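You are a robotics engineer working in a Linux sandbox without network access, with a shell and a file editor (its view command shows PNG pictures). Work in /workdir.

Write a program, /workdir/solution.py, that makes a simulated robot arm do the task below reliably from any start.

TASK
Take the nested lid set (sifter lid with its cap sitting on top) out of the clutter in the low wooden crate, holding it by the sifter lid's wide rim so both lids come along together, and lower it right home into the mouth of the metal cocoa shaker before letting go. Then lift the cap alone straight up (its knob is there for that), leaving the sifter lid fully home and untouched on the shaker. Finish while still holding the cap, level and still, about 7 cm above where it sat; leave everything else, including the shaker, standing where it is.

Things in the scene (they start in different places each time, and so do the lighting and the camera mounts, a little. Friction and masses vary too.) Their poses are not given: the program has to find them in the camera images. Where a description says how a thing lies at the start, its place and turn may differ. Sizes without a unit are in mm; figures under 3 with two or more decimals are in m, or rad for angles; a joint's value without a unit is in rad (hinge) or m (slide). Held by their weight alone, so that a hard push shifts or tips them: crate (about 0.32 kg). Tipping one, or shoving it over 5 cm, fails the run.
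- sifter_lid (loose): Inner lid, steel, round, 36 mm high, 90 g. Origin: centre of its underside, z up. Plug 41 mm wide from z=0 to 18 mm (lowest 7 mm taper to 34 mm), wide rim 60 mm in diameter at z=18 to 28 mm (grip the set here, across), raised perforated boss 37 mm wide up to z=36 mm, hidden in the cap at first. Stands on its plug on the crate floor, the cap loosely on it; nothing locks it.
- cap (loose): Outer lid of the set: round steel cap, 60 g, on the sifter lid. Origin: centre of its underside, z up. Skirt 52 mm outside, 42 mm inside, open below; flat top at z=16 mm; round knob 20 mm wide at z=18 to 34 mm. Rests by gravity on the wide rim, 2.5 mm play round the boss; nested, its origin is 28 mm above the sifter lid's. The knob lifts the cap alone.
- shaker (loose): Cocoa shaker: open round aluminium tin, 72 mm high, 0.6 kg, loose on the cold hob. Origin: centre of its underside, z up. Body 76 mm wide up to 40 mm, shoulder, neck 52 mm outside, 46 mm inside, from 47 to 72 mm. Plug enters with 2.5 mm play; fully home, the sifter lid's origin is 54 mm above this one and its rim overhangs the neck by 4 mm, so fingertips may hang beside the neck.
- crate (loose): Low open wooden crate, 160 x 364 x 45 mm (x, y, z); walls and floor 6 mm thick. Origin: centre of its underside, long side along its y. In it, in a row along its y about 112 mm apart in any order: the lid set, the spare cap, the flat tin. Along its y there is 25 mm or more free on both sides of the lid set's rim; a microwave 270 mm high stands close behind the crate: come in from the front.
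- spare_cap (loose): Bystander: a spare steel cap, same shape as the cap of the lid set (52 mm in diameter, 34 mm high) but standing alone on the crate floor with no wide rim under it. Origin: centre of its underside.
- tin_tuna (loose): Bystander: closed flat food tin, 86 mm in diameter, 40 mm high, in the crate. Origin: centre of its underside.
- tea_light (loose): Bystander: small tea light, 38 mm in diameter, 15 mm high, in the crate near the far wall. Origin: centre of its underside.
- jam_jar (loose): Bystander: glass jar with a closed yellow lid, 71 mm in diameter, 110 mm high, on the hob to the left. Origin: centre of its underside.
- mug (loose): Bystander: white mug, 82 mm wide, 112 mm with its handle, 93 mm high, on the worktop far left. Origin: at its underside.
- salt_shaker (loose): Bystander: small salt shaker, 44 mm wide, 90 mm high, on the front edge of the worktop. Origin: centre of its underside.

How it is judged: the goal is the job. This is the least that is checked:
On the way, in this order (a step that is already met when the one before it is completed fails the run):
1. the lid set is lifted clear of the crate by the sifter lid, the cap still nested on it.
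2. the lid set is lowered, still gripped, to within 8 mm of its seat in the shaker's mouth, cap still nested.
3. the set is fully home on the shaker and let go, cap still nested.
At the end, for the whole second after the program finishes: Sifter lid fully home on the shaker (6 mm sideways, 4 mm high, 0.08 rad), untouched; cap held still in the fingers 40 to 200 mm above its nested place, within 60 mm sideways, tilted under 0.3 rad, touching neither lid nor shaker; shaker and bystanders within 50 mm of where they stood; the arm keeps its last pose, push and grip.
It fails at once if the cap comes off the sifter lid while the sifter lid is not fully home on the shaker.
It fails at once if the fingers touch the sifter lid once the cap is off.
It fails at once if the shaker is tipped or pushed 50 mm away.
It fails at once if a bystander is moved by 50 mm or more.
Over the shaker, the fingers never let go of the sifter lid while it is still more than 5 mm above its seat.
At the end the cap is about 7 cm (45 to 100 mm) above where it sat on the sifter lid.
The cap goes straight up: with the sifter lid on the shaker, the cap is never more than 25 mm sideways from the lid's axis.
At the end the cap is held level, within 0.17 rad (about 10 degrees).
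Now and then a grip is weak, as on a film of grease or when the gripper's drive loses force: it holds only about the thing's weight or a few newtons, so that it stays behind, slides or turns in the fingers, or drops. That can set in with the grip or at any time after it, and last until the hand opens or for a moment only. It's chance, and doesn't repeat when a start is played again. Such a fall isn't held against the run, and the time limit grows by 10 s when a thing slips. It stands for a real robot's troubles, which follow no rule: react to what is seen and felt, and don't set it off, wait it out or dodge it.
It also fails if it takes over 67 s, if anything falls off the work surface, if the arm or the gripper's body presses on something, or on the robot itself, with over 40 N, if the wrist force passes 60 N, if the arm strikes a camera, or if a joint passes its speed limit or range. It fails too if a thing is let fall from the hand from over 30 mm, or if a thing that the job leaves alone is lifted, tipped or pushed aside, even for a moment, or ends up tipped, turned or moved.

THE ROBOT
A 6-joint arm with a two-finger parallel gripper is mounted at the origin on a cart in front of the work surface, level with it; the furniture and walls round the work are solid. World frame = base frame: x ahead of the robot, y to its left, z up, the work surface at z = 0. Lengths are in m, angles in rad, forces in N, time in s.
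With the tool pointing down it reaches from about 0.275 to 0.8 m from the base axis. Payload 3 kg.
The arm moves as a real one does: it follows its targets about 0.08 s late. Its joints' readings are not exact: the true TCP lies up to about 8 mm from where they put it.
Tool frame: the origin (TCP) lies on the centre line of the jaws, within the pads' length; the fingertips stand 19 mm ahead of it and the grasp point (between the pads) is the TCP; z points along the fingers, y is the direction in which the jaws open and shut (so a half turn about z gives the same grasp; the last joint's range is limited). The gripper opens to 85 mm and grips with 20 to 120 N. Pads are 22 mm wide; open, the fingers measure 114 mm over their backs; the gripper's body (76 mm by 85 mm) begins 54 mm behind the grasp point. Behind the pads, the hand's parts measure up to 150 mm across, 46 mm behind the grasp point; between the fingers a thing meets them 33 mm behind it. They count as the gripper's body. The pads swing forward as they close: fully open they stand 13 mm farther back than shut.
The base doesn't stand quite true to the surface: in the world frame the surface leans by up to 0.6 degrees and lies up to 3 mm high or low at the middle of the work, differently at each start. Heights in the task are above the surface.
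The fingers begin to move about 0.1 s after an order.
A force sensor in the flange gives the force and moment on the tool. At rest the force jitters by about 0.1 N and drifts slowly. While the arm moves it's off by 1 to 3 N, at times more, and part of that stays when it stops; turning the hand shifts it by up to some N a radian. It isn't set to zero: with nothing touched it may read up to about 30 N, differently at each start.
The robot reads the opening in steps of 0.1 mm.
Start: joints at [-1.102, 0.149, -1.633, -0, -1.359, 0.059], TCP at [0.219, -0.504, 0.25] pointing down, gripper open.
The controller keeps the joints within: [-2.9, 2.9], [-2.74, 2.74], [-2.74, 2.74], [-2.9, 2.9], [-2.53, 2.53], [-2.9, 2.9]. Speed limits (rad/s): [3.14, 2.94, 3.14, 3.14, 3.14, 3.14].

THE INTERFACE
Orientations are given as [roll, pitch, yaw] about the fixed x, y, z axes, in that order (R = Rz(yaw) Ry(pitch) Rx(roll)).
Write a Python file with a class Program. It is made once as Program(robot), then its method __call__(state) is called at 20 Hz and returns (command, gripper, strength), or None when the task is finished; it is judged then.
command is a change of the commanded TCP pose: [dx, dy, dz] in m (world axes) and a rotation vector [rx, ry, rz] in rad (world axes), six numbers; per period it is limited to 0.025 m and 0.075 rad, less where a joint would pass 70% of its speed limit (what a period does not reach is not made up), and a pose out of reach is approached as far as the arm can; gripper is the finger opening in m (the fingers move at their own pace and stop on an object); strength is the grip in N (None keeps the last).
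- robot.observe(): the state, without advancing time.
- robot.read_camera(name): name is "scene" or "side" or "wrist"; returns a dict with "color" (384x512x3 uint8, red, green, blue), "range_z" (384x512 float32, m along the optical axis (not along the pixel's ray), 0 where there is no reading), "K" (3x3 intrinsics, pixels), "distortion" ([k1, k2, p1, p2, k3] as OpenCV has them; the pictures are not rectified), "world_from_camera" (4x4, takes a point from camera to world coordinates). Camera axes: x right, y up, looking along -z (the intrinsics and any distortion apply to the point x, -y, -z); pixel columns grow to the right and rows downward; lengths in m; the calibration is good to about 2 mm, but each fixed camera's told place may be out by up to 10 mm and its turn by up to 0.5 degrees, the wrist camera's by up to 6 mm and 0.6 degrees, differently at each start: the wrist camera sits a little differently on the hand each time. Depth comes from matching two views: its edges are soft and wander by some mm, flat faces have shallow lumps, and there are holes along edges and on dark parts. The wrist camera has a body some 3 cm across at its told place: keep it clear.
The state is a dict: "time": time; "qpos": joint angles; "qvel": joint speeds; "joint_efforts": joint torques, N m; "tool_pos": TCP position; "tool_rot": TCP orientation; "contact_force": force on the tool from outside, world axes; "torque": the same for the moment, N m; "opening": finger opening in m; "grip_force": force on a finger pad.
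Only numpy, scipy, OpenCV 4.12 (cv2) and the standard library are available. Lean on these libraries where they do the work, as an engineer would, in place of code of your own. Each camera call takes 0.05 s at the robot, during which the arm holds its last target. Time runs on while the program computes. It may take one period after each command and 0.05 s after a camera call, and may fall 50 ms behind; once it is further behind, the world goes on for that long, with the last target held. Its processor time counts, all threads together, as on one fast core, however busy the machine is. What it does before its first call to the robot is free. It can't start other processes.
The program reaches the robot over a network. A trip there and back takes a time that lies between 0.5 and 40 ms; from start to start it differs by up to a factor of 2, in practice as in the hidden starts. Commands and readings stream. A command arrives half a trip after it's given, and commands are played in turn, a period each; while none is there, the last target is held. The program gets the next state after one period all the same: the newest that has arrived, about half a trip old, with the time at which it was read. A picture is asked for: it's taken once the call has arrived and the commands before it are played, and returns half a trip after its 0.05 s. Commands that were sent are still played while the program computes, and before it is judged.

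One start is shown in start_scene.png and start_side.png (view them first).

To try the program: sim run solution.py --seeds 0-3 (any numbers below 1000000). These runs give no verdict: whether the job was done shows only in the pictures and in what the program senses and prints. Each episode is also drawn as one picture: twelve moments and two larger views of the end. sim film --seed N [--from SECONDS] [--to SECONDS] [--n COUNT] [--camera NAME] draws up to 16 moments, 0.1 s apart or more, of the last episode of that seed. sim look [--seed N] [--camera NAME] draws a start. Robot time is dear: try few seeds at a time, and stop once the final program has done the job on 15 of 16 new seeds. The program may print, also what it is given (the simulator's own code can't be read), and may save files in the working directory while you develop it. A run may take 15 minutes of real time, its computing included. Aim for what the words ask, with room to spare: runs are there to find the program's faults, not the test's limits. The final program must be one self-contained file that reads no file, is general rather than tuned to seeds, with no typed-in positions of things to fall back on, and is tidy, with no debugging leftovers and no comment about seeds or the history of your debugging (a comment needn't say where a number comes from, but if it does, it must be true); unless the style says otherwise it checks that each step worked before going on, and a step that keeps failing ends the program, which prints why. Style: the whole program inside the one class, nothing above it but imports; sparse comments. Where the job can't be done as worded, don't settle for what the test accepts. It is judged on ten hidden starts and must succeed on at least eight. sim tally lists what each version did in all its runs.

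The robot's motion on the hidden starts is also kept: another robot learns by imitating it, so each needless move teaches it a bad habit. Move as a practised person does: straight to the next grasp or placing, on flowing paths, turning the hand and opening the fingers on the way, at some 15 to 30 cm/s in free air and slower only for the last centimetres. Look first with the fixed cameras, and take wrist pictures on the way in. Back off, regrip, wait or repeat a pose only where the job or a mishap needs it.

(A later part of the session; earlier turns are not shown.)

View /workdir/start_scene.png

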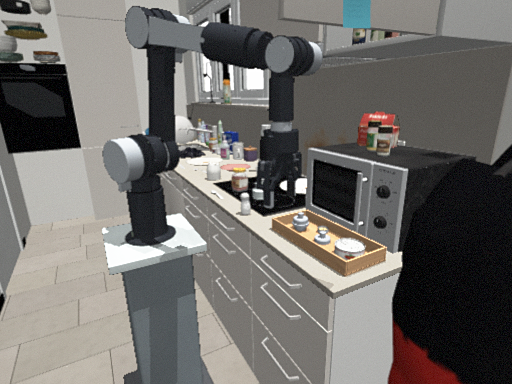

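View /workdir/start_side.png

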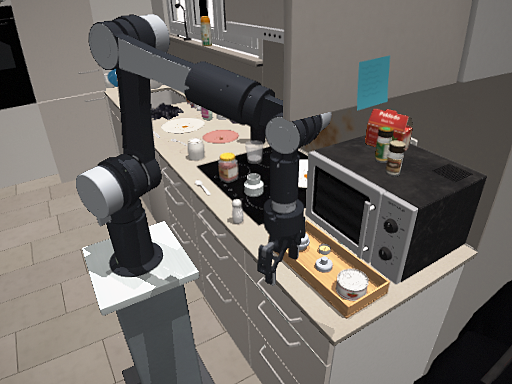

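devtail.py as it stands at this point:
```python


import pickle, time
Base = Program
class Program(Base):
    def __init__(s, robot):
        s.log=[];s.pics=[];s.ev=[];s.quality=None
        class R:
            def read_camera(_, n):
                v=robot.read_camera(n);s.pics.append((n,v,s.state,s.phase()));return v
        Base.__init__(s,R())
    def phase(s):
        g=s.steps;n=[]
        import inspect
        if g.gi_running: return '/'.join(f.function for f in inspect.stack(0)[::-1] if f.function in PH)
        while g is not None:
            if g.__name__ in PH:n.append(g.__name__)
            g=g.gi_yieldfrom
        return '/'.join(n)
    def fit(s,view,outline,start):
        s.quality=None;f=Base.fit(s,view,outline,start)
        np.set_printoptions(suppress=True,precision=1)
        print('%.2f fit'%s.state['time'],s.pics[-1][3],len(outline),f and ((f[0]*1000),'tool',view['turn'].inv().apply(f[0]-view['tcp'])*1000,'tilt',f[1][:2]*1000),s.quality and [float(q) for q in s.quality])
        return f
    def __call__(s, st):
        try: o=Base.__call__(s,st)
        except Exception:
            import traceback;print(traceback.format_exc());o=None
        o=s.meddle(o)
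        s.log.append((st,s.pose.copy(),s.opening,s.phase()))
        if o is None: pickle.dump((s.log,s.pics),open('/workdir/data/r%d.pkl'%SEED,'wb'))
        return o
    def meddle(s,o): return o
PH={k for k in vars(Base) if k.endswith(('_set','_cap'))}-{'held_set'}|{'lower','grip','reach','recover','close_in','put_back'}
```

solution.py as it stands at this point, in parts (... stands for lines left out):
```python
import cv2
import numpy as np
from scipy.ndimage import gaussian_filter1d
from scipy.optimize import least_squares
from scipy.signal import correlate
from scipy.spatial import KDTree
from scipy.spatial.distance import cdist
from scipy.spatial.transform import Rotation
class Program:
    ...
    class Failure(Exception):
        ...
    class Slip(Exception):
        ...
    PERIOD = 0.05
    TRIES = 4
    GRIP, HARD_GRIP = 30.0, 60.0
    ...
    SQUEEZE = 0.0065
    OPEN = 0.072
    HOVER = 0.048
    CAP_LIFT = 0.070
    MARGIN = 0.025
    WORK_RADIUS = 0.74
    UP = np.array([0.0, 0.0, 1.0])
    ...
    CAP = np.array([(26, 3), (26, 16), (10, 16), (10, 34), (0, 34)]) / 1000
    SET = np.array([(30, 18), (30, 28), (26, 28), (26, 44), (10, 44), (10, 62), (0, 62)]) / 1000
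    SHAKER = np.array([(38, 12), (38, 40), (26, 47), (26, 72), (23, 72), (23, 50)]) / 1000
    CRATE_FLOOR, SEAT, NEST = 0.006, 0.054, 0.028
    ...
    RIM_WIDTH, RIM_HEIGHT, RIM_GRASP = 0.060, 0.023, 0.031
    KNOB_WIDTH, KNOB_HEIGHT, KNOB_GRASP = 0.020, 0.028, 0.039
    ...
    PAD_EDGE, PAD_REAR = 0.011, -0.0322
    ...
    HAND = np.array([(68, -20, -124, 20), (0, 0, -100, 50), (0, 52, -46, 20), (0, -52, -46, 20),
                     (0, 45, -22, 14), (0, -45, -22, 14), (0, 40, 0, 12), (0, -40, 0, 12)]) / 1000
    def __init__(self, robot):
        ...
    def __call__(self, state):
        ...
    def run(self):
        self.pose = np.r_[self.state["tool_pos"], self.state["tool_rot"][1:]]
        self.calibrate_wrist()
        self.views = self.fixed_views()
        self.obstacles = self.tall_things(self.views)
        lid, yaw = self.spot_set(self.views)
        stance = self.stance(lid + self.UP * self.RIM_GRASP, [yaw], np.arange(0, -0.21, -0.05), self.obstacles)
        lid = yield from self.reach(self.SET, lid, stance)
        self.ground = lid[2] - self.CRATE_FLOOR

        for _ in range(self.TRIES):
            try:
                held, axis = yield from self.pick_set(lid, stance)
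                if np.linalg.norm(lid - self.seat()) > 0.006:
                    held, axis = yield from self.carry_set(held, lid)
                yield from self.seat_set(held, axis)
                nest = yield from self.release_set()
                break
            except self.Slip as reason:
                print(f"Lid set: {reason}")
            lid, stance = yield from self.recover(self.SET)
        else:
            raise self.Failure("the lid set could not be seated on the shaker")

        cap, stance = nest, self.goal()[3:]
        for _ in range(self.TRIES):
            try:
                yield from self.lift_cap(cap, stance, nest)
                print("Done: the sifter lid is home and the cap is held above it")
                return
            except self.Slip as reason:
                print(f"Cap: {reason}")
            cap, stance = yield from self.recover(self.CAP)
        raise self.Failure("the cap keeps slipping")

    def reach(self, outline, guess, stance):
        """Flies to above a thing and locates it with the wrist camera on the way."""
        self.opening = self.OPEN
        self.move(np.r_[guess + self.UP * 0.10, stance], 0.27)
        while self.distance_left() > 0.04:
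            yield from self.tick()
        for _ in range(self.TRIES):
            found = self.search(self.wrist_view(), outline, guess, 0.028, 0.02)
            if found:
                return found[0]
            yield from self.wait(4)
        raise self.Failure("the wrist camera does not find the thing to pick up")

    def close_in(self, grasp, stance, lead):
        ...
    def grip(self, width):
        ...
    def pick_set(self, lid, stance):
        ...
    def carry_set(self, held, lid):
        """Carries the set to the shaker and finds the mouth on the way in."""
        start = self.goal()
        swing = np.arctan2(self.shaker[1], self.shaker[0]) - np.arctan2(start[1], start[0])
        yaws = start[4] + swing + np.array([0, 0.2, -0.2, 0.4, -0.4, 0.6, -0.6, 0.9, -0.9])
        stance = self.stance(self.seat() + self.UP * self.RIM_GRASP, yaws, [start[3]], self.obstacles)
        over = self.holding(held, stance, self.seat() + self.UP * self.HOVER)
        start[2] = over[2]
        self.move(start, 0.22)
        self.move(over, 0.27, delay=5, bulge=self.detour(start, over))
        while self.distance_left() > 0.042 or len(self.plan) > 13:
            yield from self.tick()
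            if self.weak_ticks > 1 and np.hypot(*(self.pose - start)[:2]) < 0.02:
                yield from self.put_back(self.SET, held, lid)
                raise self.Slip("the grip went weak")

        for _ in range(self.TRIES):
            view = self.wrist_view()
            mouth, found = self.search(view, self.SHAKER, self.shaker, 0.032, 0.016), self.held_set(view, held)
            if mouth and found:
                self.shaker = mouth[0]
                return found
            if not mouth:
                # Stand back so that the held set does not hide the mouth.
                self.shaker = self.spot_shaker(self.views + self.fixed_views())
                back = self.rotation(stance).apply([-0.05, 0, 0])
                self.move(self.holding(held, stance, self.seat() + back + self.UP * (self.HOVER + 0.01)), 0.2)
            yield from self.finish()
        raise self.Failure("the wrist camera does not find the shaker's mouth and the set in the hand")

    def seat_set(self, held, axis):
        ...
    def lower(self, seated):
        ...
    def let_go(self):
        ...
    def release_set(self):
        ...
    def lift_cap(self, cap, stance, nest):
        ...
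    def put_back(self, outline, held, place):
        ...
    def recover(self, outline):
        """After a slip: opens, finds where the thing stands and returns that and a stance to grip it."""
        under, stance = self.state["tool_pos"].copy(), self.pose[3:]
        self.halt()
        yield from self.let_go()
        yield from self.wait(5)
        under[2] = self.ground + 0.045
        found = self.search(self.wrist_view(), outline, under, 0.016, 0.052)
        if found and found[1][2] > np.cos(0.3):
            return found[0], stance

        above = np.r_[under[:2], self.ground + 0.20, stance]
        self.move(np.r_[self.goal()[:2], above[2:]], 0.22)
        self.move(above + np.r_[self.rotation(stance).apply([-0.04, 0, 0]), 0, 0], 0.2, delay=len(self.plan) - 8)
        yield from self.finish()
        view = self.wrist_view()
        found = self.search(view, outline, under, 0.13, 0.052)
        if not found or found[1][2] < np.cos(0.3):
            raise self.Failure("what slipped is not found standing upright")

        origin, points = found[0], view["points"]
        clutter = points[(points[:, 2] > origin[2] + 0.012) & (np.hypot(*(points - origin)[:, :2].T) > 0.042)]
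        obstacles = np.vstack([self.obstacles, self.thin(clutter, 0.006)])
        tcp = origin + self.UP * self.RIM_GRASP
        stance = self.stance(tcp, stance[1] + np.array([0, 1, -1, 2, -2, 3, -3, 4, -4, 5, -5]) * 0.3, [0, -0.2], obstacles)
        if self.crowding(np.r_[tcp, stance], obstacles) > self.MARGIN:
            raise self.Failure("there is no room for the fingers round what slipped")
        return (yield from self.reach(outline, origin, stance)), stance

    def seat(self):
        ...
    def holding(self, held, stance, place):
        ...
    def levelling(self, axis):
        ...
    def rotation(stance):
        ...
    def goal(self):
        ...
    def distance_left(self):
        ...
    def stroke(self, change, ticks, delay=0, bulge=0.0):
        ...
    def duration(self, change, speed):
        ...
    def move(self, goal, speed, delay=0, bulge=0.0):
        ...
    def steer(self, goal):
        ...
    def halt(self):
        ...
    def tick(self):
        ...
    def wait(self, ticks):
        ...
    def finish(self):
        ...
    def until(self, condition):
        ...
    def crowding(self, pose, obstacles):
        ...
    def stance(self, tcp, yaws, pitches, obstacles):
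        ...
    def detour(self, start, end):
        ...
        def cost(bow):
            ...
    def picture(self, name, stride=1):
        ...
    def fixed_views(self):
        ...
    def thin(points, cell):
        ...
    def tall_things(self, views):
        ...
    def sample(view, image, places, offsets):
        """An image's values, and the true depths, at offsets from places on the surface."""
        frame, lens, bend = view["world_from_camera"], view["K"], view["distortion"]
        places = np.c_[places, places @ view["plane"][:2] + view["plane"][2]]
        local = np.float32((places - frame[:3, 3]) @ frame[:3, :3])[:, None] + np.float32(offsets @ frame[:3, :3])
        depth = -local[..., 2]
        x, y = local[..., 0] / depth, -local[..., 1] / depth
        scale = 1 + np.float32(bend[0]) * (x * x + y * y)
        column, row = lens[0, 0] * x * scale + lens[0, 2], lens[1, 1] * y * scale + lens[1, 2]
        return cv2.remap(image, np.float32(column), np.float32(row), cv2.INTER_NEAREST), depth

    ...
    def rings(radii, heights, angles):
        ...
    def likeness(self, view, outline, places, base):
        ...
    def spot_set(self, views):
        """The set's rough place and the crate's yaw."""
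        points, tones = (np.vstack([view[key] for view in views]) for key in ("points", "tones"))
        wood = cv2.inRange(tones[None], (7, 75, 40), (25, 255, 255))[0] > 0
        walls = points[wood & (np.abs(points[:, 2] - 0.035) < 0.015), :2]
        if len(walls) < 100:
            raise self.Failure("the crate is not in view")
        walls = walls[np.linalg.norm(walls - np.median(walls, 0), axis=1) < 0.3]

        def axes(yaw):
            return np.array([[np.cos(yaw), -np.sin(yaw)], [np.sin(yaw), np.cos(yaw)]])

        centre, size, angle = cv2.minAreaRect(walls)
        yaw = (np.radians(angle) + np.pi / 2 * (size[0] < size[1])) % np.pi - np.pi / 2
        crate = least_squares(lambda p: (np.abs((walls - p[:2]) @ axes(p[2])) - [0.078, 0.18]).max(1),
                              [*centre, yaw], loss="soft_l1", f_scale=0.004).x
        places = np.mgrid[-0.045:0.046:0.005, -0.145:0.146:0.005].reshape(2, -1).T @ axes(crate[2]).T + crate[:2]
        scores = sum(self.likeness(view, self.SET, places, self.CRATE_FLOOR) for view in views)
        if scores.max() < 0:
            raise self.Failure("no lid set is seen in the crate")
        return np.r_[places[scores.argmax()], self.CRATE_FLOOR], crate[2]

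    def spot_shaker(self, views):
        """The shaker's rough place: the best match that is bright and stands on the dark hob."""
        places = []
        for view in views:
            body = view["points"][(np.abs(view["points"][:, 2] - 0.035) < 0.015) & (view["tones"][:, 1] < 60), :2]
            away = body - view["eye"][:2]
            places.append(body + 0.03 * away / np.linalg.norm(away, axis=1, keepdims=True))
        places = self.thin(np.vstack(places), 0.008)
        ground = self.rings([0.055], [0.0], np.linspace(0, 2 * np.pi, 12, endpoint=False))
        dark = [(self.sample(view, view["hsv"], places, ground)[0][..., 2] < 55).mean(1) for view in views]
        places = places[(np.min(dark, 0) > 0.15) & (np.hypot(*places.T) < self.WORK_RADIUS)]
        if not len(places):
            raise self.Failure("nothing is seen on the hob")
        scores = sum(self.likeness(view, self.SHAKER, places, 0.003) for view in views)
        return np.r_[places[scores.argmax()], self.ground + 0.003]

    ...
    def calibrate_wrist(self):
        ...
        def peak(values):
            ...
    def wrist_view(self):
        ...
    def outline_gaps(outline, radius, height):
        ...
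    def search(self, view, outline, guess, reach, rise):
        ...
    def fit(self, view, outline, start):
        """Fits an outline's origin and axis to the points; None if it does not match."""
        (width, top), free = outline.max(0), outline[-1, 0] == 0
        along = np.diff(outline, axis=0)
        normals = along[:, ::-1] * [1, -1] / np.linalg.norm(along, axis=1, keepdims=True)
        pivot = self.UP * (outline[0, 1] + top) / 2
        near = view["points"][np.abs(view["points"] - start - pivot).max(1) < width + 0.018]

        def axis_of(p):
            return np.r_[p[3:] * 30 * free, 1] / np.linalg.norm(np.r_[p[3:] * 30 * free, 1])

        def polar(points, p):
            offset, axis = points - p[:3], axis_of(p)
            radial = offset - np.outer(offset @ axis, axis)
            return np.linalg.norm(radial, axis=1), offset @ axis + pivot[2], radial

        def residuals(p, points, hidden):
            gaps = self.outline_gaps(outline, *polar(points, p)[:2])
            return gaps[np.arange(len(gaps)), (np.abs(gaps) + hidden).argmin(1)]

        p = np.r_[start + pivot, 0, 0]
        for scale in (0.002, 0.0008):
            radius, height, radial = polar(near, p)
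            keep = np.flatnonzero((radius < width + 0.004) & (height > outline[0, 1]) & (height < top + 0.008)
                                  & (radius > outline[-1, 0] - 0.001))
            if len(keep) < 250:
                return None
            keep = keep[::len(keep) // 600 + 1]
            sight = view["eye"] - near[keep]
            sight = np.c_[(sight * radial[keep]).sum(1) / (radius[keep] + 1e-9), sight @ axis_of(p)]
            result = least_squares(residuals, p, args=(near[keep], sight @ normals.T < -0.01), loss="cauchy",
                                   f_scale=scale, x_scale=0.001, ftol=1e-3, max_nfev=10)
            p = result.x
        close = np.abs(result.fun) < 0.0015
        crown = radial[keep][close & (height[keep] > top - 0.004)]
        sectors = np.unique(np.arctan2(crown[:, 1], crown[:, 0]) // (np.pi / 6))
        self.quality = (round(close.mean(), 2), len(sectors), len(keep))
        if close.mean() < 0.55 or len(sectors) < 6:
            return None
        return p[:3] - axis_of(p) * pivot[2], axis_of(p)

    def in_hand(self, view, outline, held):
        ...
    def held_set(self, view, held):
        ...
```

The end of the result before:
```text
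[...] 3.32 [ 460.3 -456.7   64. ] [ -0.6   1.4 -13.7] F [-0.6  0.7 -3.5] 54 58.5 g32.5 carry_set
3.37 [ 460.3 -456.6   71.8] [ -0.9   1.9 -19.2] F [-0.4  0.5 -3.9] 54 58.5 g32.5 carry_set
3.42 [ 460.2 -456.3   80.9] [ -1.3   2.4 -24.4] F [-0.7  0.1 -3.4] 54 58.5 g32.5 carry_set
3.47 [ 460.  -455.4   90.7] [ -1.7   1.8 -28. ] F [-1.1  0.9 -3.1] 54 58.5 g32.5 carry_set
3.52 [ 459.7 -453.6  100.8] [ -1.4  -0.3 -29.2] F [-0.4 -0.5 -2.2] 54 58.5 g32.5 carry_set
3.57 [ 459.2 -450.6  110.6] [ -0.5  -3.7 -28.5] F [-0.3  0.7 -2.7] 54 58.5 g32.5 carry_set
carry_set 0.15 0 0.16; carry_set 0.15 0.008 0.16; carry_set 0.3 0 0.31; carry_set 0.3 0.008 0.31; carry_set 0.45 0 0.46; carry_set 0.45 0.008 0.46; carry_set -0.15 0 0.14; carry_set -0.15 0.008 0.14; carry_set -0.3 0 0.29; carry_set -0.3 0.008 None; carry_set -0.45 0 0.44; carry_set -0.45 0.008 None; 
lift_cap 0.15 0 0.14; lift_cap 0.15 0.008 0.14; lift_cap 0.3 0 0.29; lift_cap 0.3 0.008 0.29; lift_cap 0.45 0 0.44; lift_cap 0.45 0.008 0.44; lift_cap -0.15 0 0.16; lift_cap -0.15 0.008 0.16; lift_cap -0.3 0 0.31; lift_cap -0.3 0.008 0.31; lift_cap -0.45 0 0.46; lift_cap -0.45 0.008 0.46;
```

```bash
cd /workdir; python3 - <<'E'
s=open('solution.py').read()
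def rep(a,b):
    global s
    assert a in s,a
    s=s.replace(a,b)
rep('''        self.quality = (round(close.mean(), 2), len(sectors), len(keep))
''','')
rep('''                self.move(self.holding(held, stance, self.seat() + back + self.UP * (self.HOVER + 0.01)), 0.2)
''','''                self.move(self.holding(held, stance, self.seat() + back + self.UP * self.HOVER), 0.2, len(self.plan) - 4)
''')
rep('''                    held, axis = yield from self.carry_set(held, lid)
''','''                    held, axis = yield from self.carry_set(held, lid)
                else:
                    self.shaker[:2] = lid[:2]
''')
rep("scale = 1 + np.float32(bend[0]) * (x * x + y * y)","scale = np.polyval(np.float32([bend[4], bend[1], bend[0], 1]), x * x + y * y)")
open('solution.py','w').write(s)
E
cat > off4.py <<'E'
import pickle,glob,numpy as np
from solution import Program
np.set_printoptions(suppress=True,precision=2,linewidth=200)
class R:
    def read_camera(s,n): return s.q.pop(0)
r=R()
for k in range(21):
    log,pics=pickle.load(open('data/r%d.pkl'%k,'rb'));r.q=[v for n,v,_,_ in pics if n!='wrist'];p=Program(r);p.ground=0
    V=p.fixed_views()+p.fixed_views();rec=[];L=p.likeness
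    p.likeness=lambda v,o,pl,b:(rec.append((pl,L(v,o,pl,b))),rec[-1][1])[1]
    def rep():
        pl=rec[0][0];S=np.array([x[1] for x in rec]);s=S.sum(0);i=s.argmax();far=np.linalg.norm(pl-pl[i],axis=1)>.05;rec.clear()
        return S[:,i],round(s[far].max(),2) if far.any() else None,pl[far][s[far].argmax()] if far.any() else None
    p.spot_set(V[:2]);a=rep();sh=p.spot_shaker(V);b=rep()
    g=p.rings([0.055],[0.],np.linspace(0,2*np.pi,12,endpoint=False))
    dk=lambda xy:np.array([(p.sample(v,v['hsv'],np.array([xy]),g)[0][...,2]<55).mean() for v in V])
    hv=[np.percentile(p.sample(v,v['hsv'],sh[None,:2],g)[0][...,2],20) for v in V[2:]]
    print(k,'set',a[0],a[1],'| sh',sh[:2],*b,'dark',dk(sh[:2]),np.round(hv),'mug',dk([.43,.59]))
E
python3 off4.py
```

```text
0 set [0.19 0.48] -0.0 | sh [0.59 0.22] [-0.11  0.25  0.09  0.34] -0.42 [0.39 0.04] dark [0.42 0.75 0.5  0.75] [45. 11.] mug [0. 0. 0. 0.]
1 set [0.47 0.13] 0.0 | sh [0.61 0.02] [ 0.15  0.   -0.02  0.19] -0.45 [0.66 0.04] dark [0.42 0.58 0.75 0.67] [29. 12.] mug [0. 0. 0. 0.]
2 set [0.41 0.  ] 0.26 | sh [0.5  0.08] [0.25 0.09 0.32 0.14] -0.43 [0.69 0.23] dark [0.5  0.75 0.58 0.75] [15. 13.] mug [0. 0. 0. 0.]
3 set [0.71 0.3 ] -0.14 | sh [0.53 0.17] [0.23 0.33 0.45 0.25] -0.58 [ 0.66 -0.01] dark [0.67 0.67 0.67 0.75] [18. 12.] mug [0. 0. 0. 0.]
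4 set [0.53 0.  ] 0.06 | sh [0.49 0.26] [0.17 0.42 0.11 0.49] -0.44 [ 0.61 -0.08] dark [0.42 0.75 0.5  0.75] [47. 36.] mug [0. 0. 0. 0.]
5 set [0.33 0.52] -0.22 | sh [0.53 0.05] [ 0.06 -0.    0.23  0.11] -0.47 [0.5  0.38] dark [0.67 0.42 0.67 0.67] [19.  9.] mug [0. 0. 0. 0.]
6 set [0.75 0.  ] 0.01 | sh [0.55 0.13] [-0.01  0.55  0.3   0.59] -0.11 [0.51 0.38] dark [0.67 0.75 0.75 0.75] [35.  7.] mug [0. 0. 0. 0.]
7 set [0.41 0.43] -0.18 | sh [0.55 0.17] [0.19 0.18 0.3  0.14] -0.64 [0.52 0.33] dark [0.58 0.5  0.67 0.67] [38. 40.] mug [0. 0. 0. 0.]
8 set [0.53 0.19] -0.18 | sh [0.47 0.1 ] [-0.11  0.48 -0.05  0.37] -0.9 [0.39 0.05] dark [0.42 0.5  0.42 0.42] [46. 49.] mug [0. 0. 0. 0.]
9 set [0.57 0.58] 0.09 | sh [0.47 0.17] [0.31 0.33 0.29 0.35] -0.83 [0.38 0.05] dark [0.42 0.5  0.42 0.5 ] [27. 45.] mug [0. 0. 0. 0.]
10 set [0.18 0.6 ] -0.02 | sh [0.52 0.06] [-0.    0.15  0.14  0.11] -0.61 [ 0.64 -0.06] dark [0.58 0.33 0.75 0.5 ] [47. 43.] mug [0. 0. 0. 0.]
11 set [-0.12  0.73] -0.06 | sh [0.57 0.24] [-0.08  0.47 -0.24  0.31] -0.72 [0.73 0.08] dark [0.75 0.75 0.75 0.75] [ 9. 42.] mug [0. 0. 0. 0.]
12 set [0.62 0.17] -0.38 | sh [0.57 0.19] [-0.12  0.21  0.13  0.12] -0.38 [ 0.62 -0.07] dark [0.75 0.67 0.75 0.67] [30. 12.] mug [0. 0. 0. 0.]
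13 set [0.39 0.  ] 0.02 | sh [0.5  0.12] [0.38 0.32 0.26 0.15] -0.33 [0.68 0.17] dark [0.42 0.5  0.5  0.67] [12. 12.] mug [0. 0. 0. 0.]
14 set [0.61 0.  ] 0.03 | sh [0.46 0.06] [0.38 0.47 0.44 0.46] -0.18 [0.54 0.36] dark [0.17 0.42 0.17 0.5 ] [78.  8.] mug [0. 0. 0. 0.]
15 set [0.34 0.51] -0.12 | sh [0.57 0.12] [ 0.04 -0.04  0.17  0.2 ] -0.53 [0.73 0.06] dark [0.67 0.58 0.67 0.75] [11.  7.] mug [0. 0. 0. 0.]
16 set [0.35 0.51] -0.3 | sh [0.54 0.21] [0.45 0.15 0.46 0.14] -0.86 [0.71 0.05] dark [0.75 0.75 0.75 0.75] [ 9. 11.] mug [0. 0. 0. 0.]
17 set [0.65 0.03] -0.02 | sh [0.59 0.06] [ 0.34  0.    0.39 -0.08] -0.74 [0.39 0.03] dark [0.67 0.67 0.67 0.67] [17.  9.] mug [0. 0. 0. 0.]
18 set [ 0.49 -0.18] -0.18 | sh [0.47 0.11] [-0.18  0.2  -0.15  0.09] -0.33 [0.71 0.05] dark [0.33 0.5  0.33 0.5 ] [39. 12.] mug [0. 0. 0. 0.]
19 set [0.13 0.48] -0.15 | sh [0.59 0.06] [ 0.14 -0.08  0.19  0.06] -0.53 [ 0.66 -0.02] dark [0.75 0.75 0.75 0.58] [4. 6.] mug [0. 0. 0. 0.]
20 set [0.39 0.67] 0.08 | sh [0.51 0.1 ] [0.12 0.39 0.17 0.27] -0.79 [0.54 0.3 ] dark [0.42 0.75 0.42 0.75] [17.  4.] mug [0. 0. 0. 0.]
```

```bash
cd /workdir; python3 - <<'E'
s=open('solution.py').read()
def rep(a,b):
    global s
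    assert a in s,a
    s=s.replace(a,b)
rep("[..., 2] < 55)","[..., 2] < 65)");rep("np.min(dark, 0) > 0.15","np.mean(dark, 0) > 0.2")
rep('''        lid, yaw = self.spot_set(self.views)
        stance = self.stance(lid + self.UP * self.RIM_GRASP, [yaw], np.arange(0, -0.21, -0.05), self.obstacles)
        lid = yield from self.reach(self.SET, lid, stance)
''','''        guesses, yaw = self.spot_set(self.views)
        for guess in guesses:
            stance = self.stance(guess + self.UP * self.RIM_GRASP, [yaw], np.arange(0, -0.21, -0.05), self.obstacles)
            lid = yield from self.reach(self.SET, guess, stance)
            if lid is not None:
                break
        else:
            raise self.Failure("no lid set is found in the crate")
''')
rep('''        for _ in range(self.TRIES):
            found = self.search(self.wrist_view(), outline, guess, 0.028, 0.02)
            if found:
                return found[0]
            yield from self.wait(4)
        raise self.Failure("the wrist camera does not find the thing to pick up")
''','''        for reach in (0.028, 0.05):
            found = self.search(self.wrist_view(), outline, guess, reach, 0.02)
            if found:
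                return found[0]
            yield from self.wait(6)
        return None
''')
rep("locates it with the wrist camera on the way.","locates it with the wrist camera on the way; None if it is not there.")
rep('''        return (yield from self.reach(outline, origin, stance)), stance
''','''        origin = yield from self.reach(outline, origin, stance)
        if origin is None:
            raise self.Failure("what slipped is not where it was seen")
        return origin, stance
''')
rep('''        if scores.max() < 0:
            raise self.Failure("no lid set is seen in the crate")
        return np.r_[places[scores.argmax()], self.CRATE_FLOOR], crate[2]
''','''        # Only the set's knob stands above the walls.
        knob = points[np.abs(points[:, 2] - 0.064) < 0.011, :2]
        scores += 0.04 * np.minimum(KDTree(knob).query_ball_point(places, 0.018, return_length=True), 12)
        guesses = []
        for _ in range(3):
            best = places[scores.argmax()]
            guesses.append(np.r_[best, self.CRATE_FLOOR])
            scores[np.linalg.norm(places - best, axis=1) < 0.07] = -np.inf
        return guesses, crate[2]
''')
rep("The set's rough place and the crate's yaw.","Rough places for the set, the likeliest first, and the crate's yaw.")
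rep("        guesses = []\n","        guesses = []\n")
open('solution.py','w').write(s)
open('/tmp/sol_dbg.py','w').write(s.replace("        guesses = []\n","        guesses = [];b=places[scores.argmax()];print(b,scores.max().round(2),scores[np.linalg.norm(places-b,axis=1)>.07].max().round(2),end=' ')\n"))
E
cat > off5.py <<'E'
import pickle,sys,numpy as np
sys.path.insert(0,'/tmp')
from sol_dbg import Program
np.set_printoptions(suppress=True,precision=3,linewidth=200)
class R:
    def read_camera(s,n): return s.q.pop(0)
r=R()
for k in range(21):
    log,pics=pickle.load(open('data/r%d.pkl'%k,'rb'));r.q=[v for n,v,_,_ in pics if n!='wrist'];p=Program(r);p.ground=0
    V=p.fixed_views()+p.fixed_views();p.spot_set(V[:2]);print(k,p.spot_shaker(V)[:2]-log[-1][1][:2])
E
python3 off5.py; awk 'length>120' solution.py; cat solution.py
```

```text
[ 0.45  -0.432] 1.15 -0.0 0 [-0.004  0.01 ]
[ 0.458 -0.264] 1.08 0.0 1 [ 0.003 -0.007]
[ 0.424 -0.156] 0.89 0.26 2 [-0.002  0.   ]
[ 0.456 -0.298] 1.49 -0.14 3 [0.001 0.011]
[ 0.442 -0.254] 1.01 0.06 4 [-0.01 -0.  ]
[ 0.453 -0.35 ] 1.33 -0.22 5 [-0.002  0.005]
[ 0.443 -0.228] 1.23 0.01 6 [0.003 0.006]
[ 0.452 -0.323] 1.32 -0.18 7 [-0.004  0.001]
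[ 0.466 -0.35 ] 1.2 -0.18 8 [ 0.004 -0.007]
[ 0.426 -0.367] 1.63 0.37 9 [-0.013  0.003]
[ 0.449 -0.294] 1.26 -0.02 10 [-0.001  0.006]
[ 0.455 -0.414] 1.09 0.14 11 [-0.002  0.002]
[ 0.465 -0.297] 1.27 -0.38 12 [0.143 0.488]
[ 0.439 -0.183] 0.79 0.18 13 [0.049 0.11 ]
[ 0.428 -0.26 ] 1.09 0.03 14 [-0.01   0.007]
[ 0.458 -0.263] 1.33 -0.12 15 [0.004 0.008]
[ 0.461 -0.296] 1.35 -0.3 16 [0.005 0.004]
[ 0.441 -0.453] 1.15 0.14 17 [0.193 0.472]
[ 0.432 -0.275] 0.79 -0.18 18 [-0.004  0.004]
[ 0.46  -0.444] 1.09 -0.15 19 [-0.006  0.001]
[ 0.421 -0.382] 1.54 0.08 20 [0.    0.003]
                self.move(self.holding(held, stance, self.seat() + back + self.UP * self.HOVER), 0.2, len(self.plan) - 4)
        stance = self.stance(tcp, stance[1] + np.array([0, 1, -1, 2, -2, 3, -3, 4, -4, 5, -5]) * 0.3, [0, -0.2], obstacles)
        return np.copysign(np.hypot(r - share * along[:, 0], z - share * along[:, 1]), r * along[:, 1] - z * along[:, 0])
        points = points[(np.hypot(points[:, 0], points[:, 1]) < reach + width + 0.015) & (points[:, 2] > outline[0, 1] - rise)]
        wall = (np.abs(heights - self.RIM_HEIGHT) < 0.003) & (np.abs(y) < 0.018) & (np.abs(x - origin[0] - 0.028) < 0.009)
import cv2
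import numpy as np
from scipy.ndimage import gaussian_filter1d
from scipy.optimize import least_squares
from scipy.signal import correlate
from scipy.spatial import KDTree
from scipy.spatial.distance import cdist
from scipy.spatial.transform import Rotation


class Program:
    """Seats the nested lid set on the shaker, then lifts the cap off it.

    A pose is [x, y, z, pitch, yaw] of the downward hand. Motion is a sum of
    overlapping smooth strokes, so corrections blend in without a stop.
    """

    class Failure(Exception):
        pass

    class Slip(Exception):
        pass

    PERIOD = 0.05
    TRIES = 4
    GRIP, HARD_GRIP = 30.0, 60.0
    # Pads that lose the rim stop short of the cap's skirt.
    SQUEEZE = 0.0065
    OPEN = 0.072
    HOVER = 0.048
    CAP_LIFT = 0.070
    MARGIN = 0.025
    WORK_RADIUS = 0.74
    UP = np.array([0.0, 0.0, 1.0])

    # Outlines as (radius, height), from the outside bottom to the top.
    CAP = np.array([(26, 3), (26, 16), (10, 16), (10, 34), (0, 34)]) / 1000
    SET = np.array([(30, 18), (30, 28), (26, 28), (26, 44), (10, 44), (10, 62), (0, 62)]) / 1000
    SHAKER = np.array([(38, 12), (38, 40), (26, 47), (26, 72), (23, 72), (23, 50)]) / 1000
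    CRATE_FLOOR, SEAT, NEST = 0.006, 0.054, 0.028
    # Width of the gripped part, then its height and the TCP's above the thing's origin.
    RIM_WIDTH, RIM_HEIGHT, RIM_GRASP = 0.060, 0.023, 0.031
    KNOB_WIDTH, KNOB_HEIGHT, KNOB_GRASP = 0.020, 0.028, 0.039

    # The open pad's edge nearest the camera and its rear end, in the tool frame.
    PAD_EDGE, PAD_REAR = 0.011, -0.0322
    # Spheres (x, y, z, radius) round the camera, body, knuckles and fingers.
    HAND = np.array([(68, -20, -124, 20), (0, 0, -100, 50), (0, 52, -46, 20), (0, -52, -46, 20),
                     (0, 45, -22, 14), (0, -45, -22, 14), (0, 40, 0, 12), (0, -40, 0, 12)]) / 1000

    def __init__(self, robot):
        self.robot = robot
        self.state = None
        self.pose = None
        self.plan = np.zeros((0, 5))
        self.opening = 0.085
        self.strength = self.GRIP
        self.held_width = None
        self.weak_ticks = 0
        self.rays = {}
        self.tool_in_camera = None
        self.mount_error = None
        self.views = []
        self.obstacles = None
        self.ground = None
        self.shaker = None
        self.steps = self.run()

    def __call__(self, state):
        self.state = state
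        try:
            return next(self.steps, None)
        except self.Failure as reason:
            print(f"Stopped: {reason}")
            return None

    # ---- the job

    def run(self):
        self.pose = np.r_[self.state["tool_pos"], self.state["tool_rot"][1:]]
        self.calibrate_wrist()
        self.views = self.fixed_views()
        self.obstacles = self.tall_things(self.views)
        guesses, yaw = self.spot_set(self.views)
        for guess in guesses:
            stance = self.stance(guess + self.UP * self.RIM_GRASP, [yaw], np.arange(0, -0.21, -0.05), self.obstacles)
            lid = yield from self.reach(self.SET, guess, stance)
            if lid is not None:
                break
        else:
            raise self.Failure("no lid set is found in the crate")
        self.ground = lid[2] - self.CRATE_FLOOR

        for _ in range(self.TRIES):
            try:
                held, axis = yield from self.pick_set(lid, stance)
                if np.linalg.norm(lid - self.seat()) > 0.006:
                    held, axis = yield from self.carry_set(held, lid)
                else:
                    self.shaker[:2] = lid[:2]
                yield from self.seat_set(held, axis)
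                nest = yield from self.release_set()
                break
            except self.Slip as reason:
                print(f"Lid set: {reason}")
            lid, stance = yield from self.recover(self.SET)
        else:
            raise self.Failure("the lid set could not be seated on the shaker")

        cap, stance = nest, self.goal()[3:]
        for _ in range(self.TRIES):
            try:
                yield from self.lift_cap(cap, stance, nest)
                print("Done: the sifter lid is home and the cap is held above it")
                return
            except self.Slip as reason:
                print(f"Cap: {reason}")
            cap, stance = yield from self.recover(self.CAP)
        raise self.Failure("the cap keeps slipping")

    def reach(self, outline, guess, stance):
        """Flies to above a thing and locates it with the wrist camera on the way; None if it is not there."""
        self.opening = self.OPEN
        self.move(np.r_[guess + self.UP * 0.10, stance], 0.27)
        while self.distance_left() > 0.04:
            yield from self.tick()
        for reach in (0.028, 0.05):
            found = self.search(self.wrist_view(), outline, guess, reach, 0.02)
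            if found:
                return found[0]
            yield from self.wait(6)
        return None

    def close_in(self, grasp, stance, lead):
        """Lines up and goes to the height of a grasp; returns when it is within lead of it."""
        self.steer(np.r_[grasp[:2], self.goal()[2], stance])
        self.move(np.r_[grasp, stance], 0.14, delay=len(self.plan) - 9)
        rest = self.state["contact_force"][2]
        for _ in range(len(self.plan) + 6):
            if len(self.plan) < 4 and abs(self.state["tool_pos"][2] - grasp[2]) < lead:
                return
            yield from self.tick()
            if self.state["contact_force"][2] - rest > 12:
                self.halt()
                self.stroke(np.r_[self.UP * 0.05, 0, 0], 14)
                yield from self.finish()
                raise self.Slip("the fingers met something on the way down")

    def grip(self, width):
        self.opening = width - self.SQUEEZE
        yield from self.until(lambda: self.state["opening"] < width + 0.003)
        for _ in range(8):
            if self.state["grip_force"] > 0.6 * self.GRIP and abs(self.state["opening"] - width) < 0.004:
                self.held_width = width
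                return
            yield from self.tick()
        raise self.Slip("the grip did not take")

    def pick_set(self, lid, stance):
        """Grips the rim and eases the set up; returns its place in the hand and its axis."""
        turn = self.rotation(stance)
        grasp = lid + self.UP * self.RIM_HEIGHT - turn.apply([0, 0, self.RIM_GRASP - self.RIM_HEIGHT])
        yield from self.close_in(grasp, stance, 0.003)
        if self.shaker is None:
            self.opening = self.RIM_WIDTH - self.SQUEEZE
            yield from self.tick()
            self.views += self.fixed_views()
            self.shaker = self.spot_shaker(self.views)
        yield from self.grip(self.RIM_WIDTH)

        # The first rise is short, so that slipping pads cannot leave the rim.
        held = turn.inv().apply(lid - self.state["tool_pos"])
        self.stroke(np.r_[self.UP * 0.010, 0, 0], 6)
        yield from self.until(lambda: self.state["tool_pos"][2] > grasp[2] + 0.003)
        found = self.held_set(self.wrist_view(), held)
        if not found or found[0][2] - held[2] > 0.0025 or self.weak_ticks:
            yield from self.put_back(self.SET, held, lid)
            raise self.Slip("it did not come along firmly")
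        return found

    def carry_set(self, held, lid):
        """Carries the set to the shaker and finds the mouth on the way in."""
        start = self.goal()
        swing = np.arctan2(self.shaker[1], self.shaker[0]) - np.arctan2(start[1], start[0])
        yaws = start[4] + swing + np.array([0, 0.2, -0.2, 0.4, -0.4, 0.6, -0.6, 0.9, -0.9])
        stance = self.stance(self.seat() + self.UP * self.RIM_GRASP, yaws, [start[3]], self.obstacles)
        over = self.holding(held, stance, self.seat() + self.UP * self.HOVER)
        start[2] = over[2]
        self.move(start, 0.22)
        self.move(over, 0.27, delay=5, bulge=self.detour(start, over))
        while self.distance_left() > 0.042 or len(self.plan) > 13:
            yield from self.tick()
            if self.weak_ticks > 1 and np.hypot(*(self.pose - start)[:2]) < 0.02:
                yield from self.put_back(self.SET, held, lid)
                raise self.Slip("the grip went weak")

        for _ in range(self.TRIES):
            view = self.wrist_view()
            mouth, found = self.search(view, self.SHAKER, self.shaker, 0.032, 0.016), self.held_set(view, held)
            if mouth and found:
                self.shaker = mouth[0]
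                return found
            if not mouth:
                # Stand back so that the held set does not hide the mouth.
                self.shaker = self.spot_shaker(self.views + self.fixed_views())
                back = self.rotation(stance).apply([-0.05, 0, 0])
                self.move(self.holding(held, stance, self.seat() + back + self.UP * self.HOVER), 0.2, len(self.plan) - 4)
            yield from self.finish()
        raise self.Failure("the wrist camera does not find the shaker's mouth and the set in the hand")

    def seat_set(self, held, axis):
        """Lowers the gripped set into the mouth until it is seen to be home."""
        for _ in range(self.TRIES):
            yield from self.lower(self.holding(held, self.levelling(axis), self.seat()))
            view = self.wrist_view()
            found = self.held_set(view, held)
            if found and (view["tcp"] + view["turn"].apply(found[0]) - self.seat())[2] < 0.0025:
                return
            print("Lid set: the plug did not go home")
            held, axis = yield from self.carry_set(found[0] if found else held, self.seat())
        raise self.Failure("the plug does not go into the shaker's mouth")

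    def lower(self, seated):
        """Lines up and goes down to a seated pose, creeping at the end until the seat is felt."""
        self.steer(np.r_[seated[:2], self.goal()[2], seated[3:]])
        if self.goal()[2] > seated[2] + 0.022:
            self.move(seated + [0, 0, 0.019, 0, 0], 0.11, delay=len(self.plan) - 6)
        self.move(seated + [0, 0, 0.0005, 0, 0], 0.045, delay=len(self.plan) - 7)
        self.move(seated - [0, 0, 0.003, 0, 0], 0.01, delay=len(self.plan) - 6)
        forces = [self.state["contact_force"][2]]
        while len(self.plan):
            yield from self.tick()
            force, gap = self.state["contact_force"][2], self.state["tool_pos"][2] - seated[2]
            if force - np.median(forces[-10:]) > (3.0 if gap < 0.003 else 7.0):
                self.halt()
                yield from self.tick()
                return
            forces.append(force)

    def let_go(self):
        self.held_width, self.opening, self.strength = None, self.OPEN, self.GRIP
        yield from self.until(lambda: self.state["opening"] > self.RIM_WIDTH + 0.002)

    def release_set(self):
        """Lets go, rises towards the knob and checks the set; returns the nested cap's origin."""
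        yield from self.let_go()
        self.stroke(np.r_[self.UP * (self.NEST + self.KNOB_GRASP - self.RIM_GRASP), 0, 0], 11)
        yield from self.wait(7)
        found = self.fit(self.wrist_view(), self.SET, self.seat())
        if not found:
            raise self.Slip("it is not seen on the shaker")
        offset = found[0] - self.seat()
        if np.hypot(*offset[:2]) > 0.007 or abs(offset[2]) > 0.003 or found[1][2] < np.cos(0.06):
            raise self.Slip("it does not sit home")
        return found[0] + self.UP * self.NEST

    def lift_cap(self, cap, stance, nest):
        """Grips the knob and lifts the cap straight up to its place above the nest."""
        turn = self.rotation(stance)
        grasp = cap + self.UP * self.KNOB_HEIGHT - turn.apply([0, 0, self.KNOB_GRASP - self.KNOB_HEIGHT])
        yield from self.close_in(grasp, stance, 0.012)
        yield from self.grip(self.KNOB_WIDTH)

        held = turn.inv().apply(cap - self.state["tool_pos"])
        top = self.holding(held, stance, nest + self.UP * self.CAP_LIFT)
        self.move(np.r_[grasp[:2], top[2:]], 0.16)
        self.move(top, 0.16, delay=len(self.plan) - 4)
        yield from self.finish()
        found = self.in_hand(self.wrist_view(), self.CAP, held)
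        yield from self.tick()
        if not found or abs(found[0][2] - held[2]) > 0.0025 or found[1][2] < np.cos(0.1) or self.weak_ticks:
            yield from self.put_back(self.CAP, held, nest)
            raise self.Slip("it was not held firm and level")

    def put_back(self, outline, held, place):
        """Sets a badly held thing down at a place, allowing for how it has shifted in the fingers."""
        self.halt()
        yield from self.tick()
        held, axis = self.in_hand(self.wrist_view(), outline, held) or (held, self.UP)
        yield from self.lower(self.holding(held, self.levelling(axis), place))

    def recover(self, outline):
        """After a slip: opens, finds where the thing stands and returns that and a stance to grip it."""
        under, stance = self.state["tool_pos"].copy(), self.pose[3:]
        self.halt()
        yield from self.let_go()
        yield from self.wait(5)
        under[2] = self.ground + 0.045
        found = self.search(self.wrist_view(), outline, under, 0.016, 0.052)
        if found and found[1][2] > np.cos(0.3):
            return found[0], stance

        above = np.r_[under[:2], self.ground + 0.20, stance]
        self.move(np.r_[self.goal()[:2], above[2:]], 0.22)
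        self.move(above + np.r_[self.rotation(stance).apply([-0.04, 0, 0]), 0, 0], 0.2, delay=len(self.plan) - 8)
< truncated lines 322-443 >
...self.obstacles) for pose in path) + 0.2 * bow

        return min(np.arange(0, 0.11, 0.02), key=cost) * side

    # ---- fixed cameras

    def picture(self, name, stride=1):
        view = dict(self.robot.read_camera(name))
        depth, frame = view["range_z"], view["world_from_camera"].astype(np.float32)
        if name not in self.rays:
            pixels = np.indices(depth.shape, np.float32)[::-1].reshape(2, -1).T
            flat = cv2.undistortPoints(pixels[:, None].copy(), view["K"], np.asarray(view["distortion"]))
            self.rays[name] = np.dstack([flat.reshape(*depth.shape, 2), np.ones_like(depth)]) * np.float32([1, -1, -1])
        view["valid"] = depth[::stride, ::stride] > 0
        view["cloud"] = cv2.transform(self.rays[name][::stride, ::stride] * depth[::stride, ::stride, None], frame[:3])
        view["eye"] = frame[:3, 3]
        return view

    def fixed_views(self):
        """Both fixed cameras' points within reach, with heights taken from the work surface."""
        views = [self.picture(name) for name in ("scene", "side")]
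        for view in views:
            depth, (x, y, z) = view["range_z"], np.moveaxis(view["cloud"], 2, 0)
            box = np.ones((3, 3), np.uint8)
            jump = cv2.dilate(depth, box) - cv2.erode(np.where(view["valid"], depth, np.inf), box)
            keep = view["valid"] & (jump < 0.08) & (x > 0.3) & (x * x + y * y < 0.85 ** 2) & (np.abs(z - 0.14) < 0.17)
            points = view["cloud"][keep]
            flat = points[points[:, 2] < 0.025][::4]
            basis, plane = np.c_[flat[:, :2], np.ones(len(flat))], np.array([0, 0, np.median(flat[:, 2])])
            for band in (0.01, 0.006, 0.004, 0.003):
                inside = np.abs(basis @ plane - flat[:, 2]) < band
                plane = np.linalg.lstsq(basis[inside], flat[inside, 2], rcond=None)[0]
            points[:, 2] -= points[:, :2] @ plane[:2] + plane[2]
            hsv = cv2.cvtColor(view["color"], cv2.COLOR_RGB2HSV)
            view.update(points=points, plane=plane, hsv=hsv, tones=hsv[keep])
        return views

    @staticmethod
    def thin(points, cell):
        """One point for each occupied cell of a grid."""
        cells = np.round(points / cell).astype(np.int64)
        keys = cells @ 4096 ** np.arange(points.shape[1])
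        return points[np.unique(keys, return_index=True)[1]]

    def tall_things(self, views):
        points = np.vstack([view["points"] for view in views])
        points = self.thin(points[points[:, 2] > 0.085], np.array([0.008, 0.008, 0.015]))
        return points[KDTree(points).query_ball_point(points, 0.015, return_length=True) > 4]

    @staticmethod
    def sample(view, image, places, offsets):
        """An image's values, and the true depths, at offsets from places on the surface."""
        frame, lens, bend = view["world_from_camera"], view["K"], view["distortion"]
        places = np.c_[places, places @ view["plane"][:2] + view["plane"][2]]
        local = np.float32((places - frame[:3, 3]) @ frame[:3, :3])[:, None] + np.float32(offsets @ frame[:3, :3])
        depth = -local[..., 2]
        x, y = local[..., 0] / depth, -local[..., 1] / depth
        scale = np.polyval(np.float32([bend[4], bend[1], bend[0], 1]), x * x + y * y)
        column, row = lens[0, 0] * x * scale + lens[0, 2], lens[1, 1] * y * scale + lens[1, 2]
        return cv2.remap(image, np.float32(column), np.float32(row), cv2.INTER_NEAREST), depth

    @staticmethod
    def rings(radii, heights, angles):
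        radii, heights, angles = np.broadcast_arrays(np.c_[radii], np.c_[heights], angles)
        return np.stack([radii * np.cos(angles), radii * np.sin(angles), heights], -1).reshape(-1, 3)

    def likeness(self, view, outline, places, base):
        """How well an upright outline with free air round it explains the depth; hidden parts score nothing."""
        facing = np.arctan2(*(view["eye"][:2] - places.mean(0))[::-1])
        top = outline[:, 1].argmax()
        heights = np.arange(outline[0, 1] + 0.002, outline[top, 1], 0.007)
        radii = np.interp(heights, outline[:top + 1, 1], outline[:top + 1, 0])
        solid = self.rings(radii, heights + base, facing + np.linspace(-0.9, 0.9, 5))
        seen, depth = self.sample(view, view["range_z"], places, solid)
        fit = np.where(seen < depth - 0.04, 0, 1 - np.minimum(np.abs(seen - depth) / 0.012, 2)).mean(1)
        beside = self.rings(radii[1:] + 0.014, heights[1:] + base, facing + np.array([-1.57, 1.57]))
        above = self.rings([0.01, 0.025], [outline[top, 1] + base + 0.016] * 2, facing + np.linspace(-1.57, 1.57, 5))
        seen, depth = self.sample(view, view["range_z"], places, np.vstack([beside, above]))
        return fit - (np.abs(seen - depth + 0.01) < 0.025).mean(1)

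    def spot_set(self, views):
        """Rough places for the set, the likeliest first, and the crate's yaw."""
        points, tones = (np.vstack([view[key] for view in views]) for key in ("points", "tones"))
        wood = cv2.inRange(tones[None], (7, 75, 40), (25, 255, 255))[0] > 0
        walls = points[wood & (np.abs(points[:, 2] - 0.035) < 0.015), :2]
        if len(walls) < 100:
            raise self.Failure("the crate is not in view")
        walls = walls[np.linalg.norm(walls - np.median(walls, 0), axis=1) < 0.3]

        def axes(yaw):
            return np.array([[np.cos(yaw), -np.sin(yaw)], [np.sin(yaw), np.cos(yaw)]])

        centre, size, angle = cv2.minAreaRect(walls)
        yaw = (np.radians(angle) + np.pi / 2 * (size[0] < size[1])) % np.pi - np.pi / 2
        crate = least_squares(lambda p: (np.abs((walls - p[:2]) @ axes(p[2])) - [0.078, 0.18]).max(1),
                              [*centre, yaw], loss="soft_l1", f_scale=0.004).x
        places = np.mgrid[-0.045:0.046:0.005, -0.145:0.146:0.005].reshape(2, -1).T @ axes(crate[2]).T + crate[:2]
        scores = sum(self.likeness(view, self.SET, places, self.CRATE_FLOOR) for view in views)
        # Only the set's knob stands above the walls.
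        knob = points[np.abs(points[:, 2] - 0.064) < 0.011, :2]
        scores += 0.04 * np.minimum(KDTree(knob).query_ball_point(places, 0.018, return_length=True), 12)
        guesses = []
        for _ in range(3):
            best = places[scores.argmax()]
            guesses.append(np.r_[best, self.CRATE_FLOOR])
            scores[np.linalg.norm(places - best, axis=1) < 0.07] = -np.inf
        return guesses, crate[2]

    def spot_shaker(self, views):
        """The shaker's rough place: the best match that is bright and stands on the dark hob."""
        places = []
        for view in views:
            body = view["points"][(np.abs(view["points"][:, 2] - 0.035) < 0.015) & (view["tones"][:, 1] < 60), :2]
            away = body - view["eye"][:2]
            places.append(body + 0.03 * away / np.linalg.norm(away, axis=1, keepdims=True))
        places = self.thin(np.vstack(places), 0.008)
        ground = self.rings([0.055], [0.0], np.linspace(0, 2 * np.pi, 12, endpoint=False))
        dark = [(self.sample(view, view["hsv"], places, ground)[0][..., 2] < 65).mean(1) for view in views]
        places = places[(np.mean(dark, 0) > 0.2) & (np.hypot(*places.T) < self.WORK_RADIUS)]
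        if not len(places):
            raise self.Failure("nothing is seen on the hob")
        scores = sum(self.likeness(view, self.SHAKER, places, 0.003) for view in views)
        return np.r_[places[scores.argmax()], self.ground + 0.003]

    # ---- wrist camera

    def calibrate_wrist(self):
        """Finds how far the camera sits from its told place by where it sees the open pads."""
        def peak(values):
            if len(values) < 8:
                raise self.Failure("the wrist camera does not see the pads")
            counts, edges = np.histogram(values, np.arange(-0.07, 0.07, 0.00025))
            centre = edges[gaussian_filter1d(counts.astype(float), 2).argmax()]
            return np.median(values[np.abs(values - centre) < 0.0012])

        view = self.picture("wrist")
        tool = np.eye(4)
        tool[:3] = np.c_[Rotation.from_euler("xyz", self.state["tool_rot"]).as_matrix(), self.state["tool_pos"]]
        self.tool_in_camera = np.linalg.inv(view["world_from_camera"]) @ tool
        x, y, z = ((view["cloud"][view["valid"] & (view["range_z"] < 0.17)] - tool[:3, 3]) @ tool[:3, :3]).T
        pads = (np.abs(x) < 0.02) & (np.abs(np.abs(y) - self.state["opening"] / 2) < 0.015)
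        middle = pads & (z > -0.024) & (z < -0.004)
        left, right = peak(y[middle & (y < 0)]), peak(y[middle & (y > 0)])
        inside = pads & (np.abs(np.maximum(left - y, y - right) - 0.003) < 0.0022)
        edge = peak(x[middle & inside])
        rear = peak(z[inside & (np.abs(x - edge + 0.003) < 0.0022) & (np.abs(z - self.PAD_REAR) < 0.0085)])
        self.mount_error = np.array([edge - self.PAD_EDGE, (left + right) / 2, rear - self.PAD_REAR])

    def wrist_view(self):
        """The wrist camera's points without the hand, and the hand's pose as they were taken."""
        view = self.picture("wrist", stride=2)
        frame = view["world_from_camera"] @ self.tool_in_camera
        turn, tcp = Rotation.from_matrix(frame[:3, :3]), frame[:3, 3]
        shift = turn.apply(self.mount_error)
        x, y, z = cv2.split(cv2.transform(view["cloud"], np.c_[frame[:3, :3].T, -turn.inv().apply(tcp + shift)]))
        fingers = (np.abs(x) < 0.016) & (np.abs(y) > self.state["opening"] / 2 - 0.001) & (z < 0.018)
        hand = cv2.dilate(np.uint8(view["valid"] & (fingers | (z < -0.04))), np.ones((3, 3), np.uint8))
        return {"points": view["cloud"][view["valid"] & (hand == 0)] - shift,
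                "eye": view["eye"] - shift, "tcp": tcp, "turn": turn}

    @staticmethod
    def outline_gaps(outline, radius, height):
        """Signed distances from points to each edge of an outline."""
        along = np.diff(outline, axis=0)
        r, z = radius[..., None] - outline[:-1, 0], height[..., None] - outline[:-1, 1]
        share = np.clip((r * along[:, 0] + z * along[:, 1]) / (along ** 2).sum(1), 0, 1)
        return np.copysign(np.hypot(r - share * along[:, 0], z - share * along[:, 1]), r * along[:, 1] - z * along[:, 0])

    def search(self, view, outline, guess, reach, rise):
        """Finds a roughly upright thing within reach and rise of a guess."""
        (width, top), cell = outline.max(0), 0.004
        points = view["points"] - guess
        points = points[(np.hypot(points[:, 0], points[:, 1]) < reach + width + 0.015) & (points[:, 2] > outline[0, 1] - rise)]
        span = int((reach + width + 0.016) / cell) + 1
        heights = np.full((2 * span + 1,) * 2, -1, np.float32)
        np.maximum.at(heights, tuple(np.round(points[:, :2] / cell).astype(int).T + span), points[:, 2])

        half = int((width + 0.012) / cell)
        radius = np.hypot(*np.mgrid[-half:half + 1, -half:half + 1]) * cell
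        levels = np.arange(-rise, rise + top + cell, cell)
        layers = [np.float32(np.abs(heights - level) <= cell) for level in levels]
        kernels = []
        for level in np.arange(0, top + cell, cell):
            gap = np.abs(self.outline_gaps(outline, np.maximum(radius - 0.001, 0), np.full_like(radius, level))).min(-1)
            stray = (radius < half * cell) & (radius >= outline[-1, 0]) & (level > outline[0, 1])
            kernels.append(np.float32(np.where(gap < cell, 1, -1.0 * (stray & (gap > 2 * cell)))))
        scores = correlate(np.array(layers), np.array(kernels), "valid", method="fft")
        level, row, column = np.unravel_index(scores.argmax(), scores.shape)
        start = guess + [(row + half - span) * cell, (column + half - span) * cell, levels[level]]
        return self.fit(view, outline, start)

    def fit(self, view, outline, start):
        """Fits an outline's origin and axis to the points; None if it does not match."""
        (width, top), free = outline.max(0), outline[-1, 0] == 0
        along = np.diff(outline, axis=0)
        normals = along[:, ::-1] * [1, -1] / np.linalg.norm(along, axis=1, keepdims=True)
        pivot = self.UP * (outline[0, 1] + top) / 2
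        near = view["points"][np.abs(view["points"] - start - pivot).max(1) < width + 0.018]

        def axis_of(p):
            return np.r_[p[3:] * 30 * free, 1] / np.linalg.norm(np.r_[p[3:] * 30 * free, 1])

        def polar(points, p):
            offset, axis = points - p[:3], axis_of(p)
            radial = offset - np.outer(offset @ axis, axis)
            return np.linalg.norm(radial, axis=1), offset @ axis + pivot[2], radial

        def residuals(p, points, hidden):
            gaps = self.outline_gaps(outline, *polar(points, p)[:2])
            return gaps[np.arange(len(gaps)), (np.abs(gaps) + hidden).argmin(1)]

        p = np.r_[start + pivot, 0, 0]
        for scale in (0.002, 0.0008):
            radius, height, radial = polar(near, p)
            keep = np.flatnonzero((radius < width + 0.004) & (height > outline[0, 1]) & (height < top + 0.008)
                                  & (radius > outline[-1, 0] - 0.001))
            if len(keep) < 250:
                return None
            keep = keep[::len(keep) // 600 + 1]
            sight = view["eye"] - near[keep]
            sight = np.c_[(sight * radial[keep]).sum(1) / (radius[keep] + 1e-9), sight @ axis_of(p)]
            result = least_squares(residuals, p, args=(near[keep], sight @ normals.T < -0.01), loss="cauchy",
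                                   f_scale=scale, x_scale=0.001, ftol=1e-3, max_nfev=10)
            p = result.x
        close = np.abs(result.fun) < 0.0015
        crown = radial[keep][close & (height[keep] > top - 0.004)]
        sectors = np.unique(np.arctan2(crown[:, 1], crown[:, 0]) // (np.pi / 6))
        if close.mean() < 0.55 or len(sectors) < 6:
            return None
        return p[:3] - axis_of(p) * pivot[2], axis_of(p)

    def in_hand(self, view, outline, held):
        """A held thing's origin in the tool frame and its axis in the world."""
        found = self.fit(view, outline, view["tcp"] + view["turn"].apply(held))
        return found and (view["turn"].inv().apply(found[0] - view["tcp"]), found[1])

    def held_set(self, view, held):
        """As in_hand, but centred on the rim: the cap has play on it."""
        found = self.in_hand(view, self.SET, held)
        if not found:
            return None
        origin, axis = found[0], view["turn"].inv().apply(found[1])
        points = view["turn"].inv().apply(view["points"] - view["tcp"])
        heights = (points - origin) @ axis
        x, y, _ = (points - np.outer(heights, axis)).T
        wall = (np.abs(heights - self.RIM_HEIGHT) < 0.003) & (np.abs(y) < 0.018) & (np.abs(x - origin[0] - 0.028) < 0.009)
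        centres = x[wall] - np.sqrt((self.RIM_WIDTH / 2) ** 2 - y[wall] ** 2)
        return np.array([np.median(centres) if len(centres) > 15 else origin[0], 0, origin[2]]), found[1]
```

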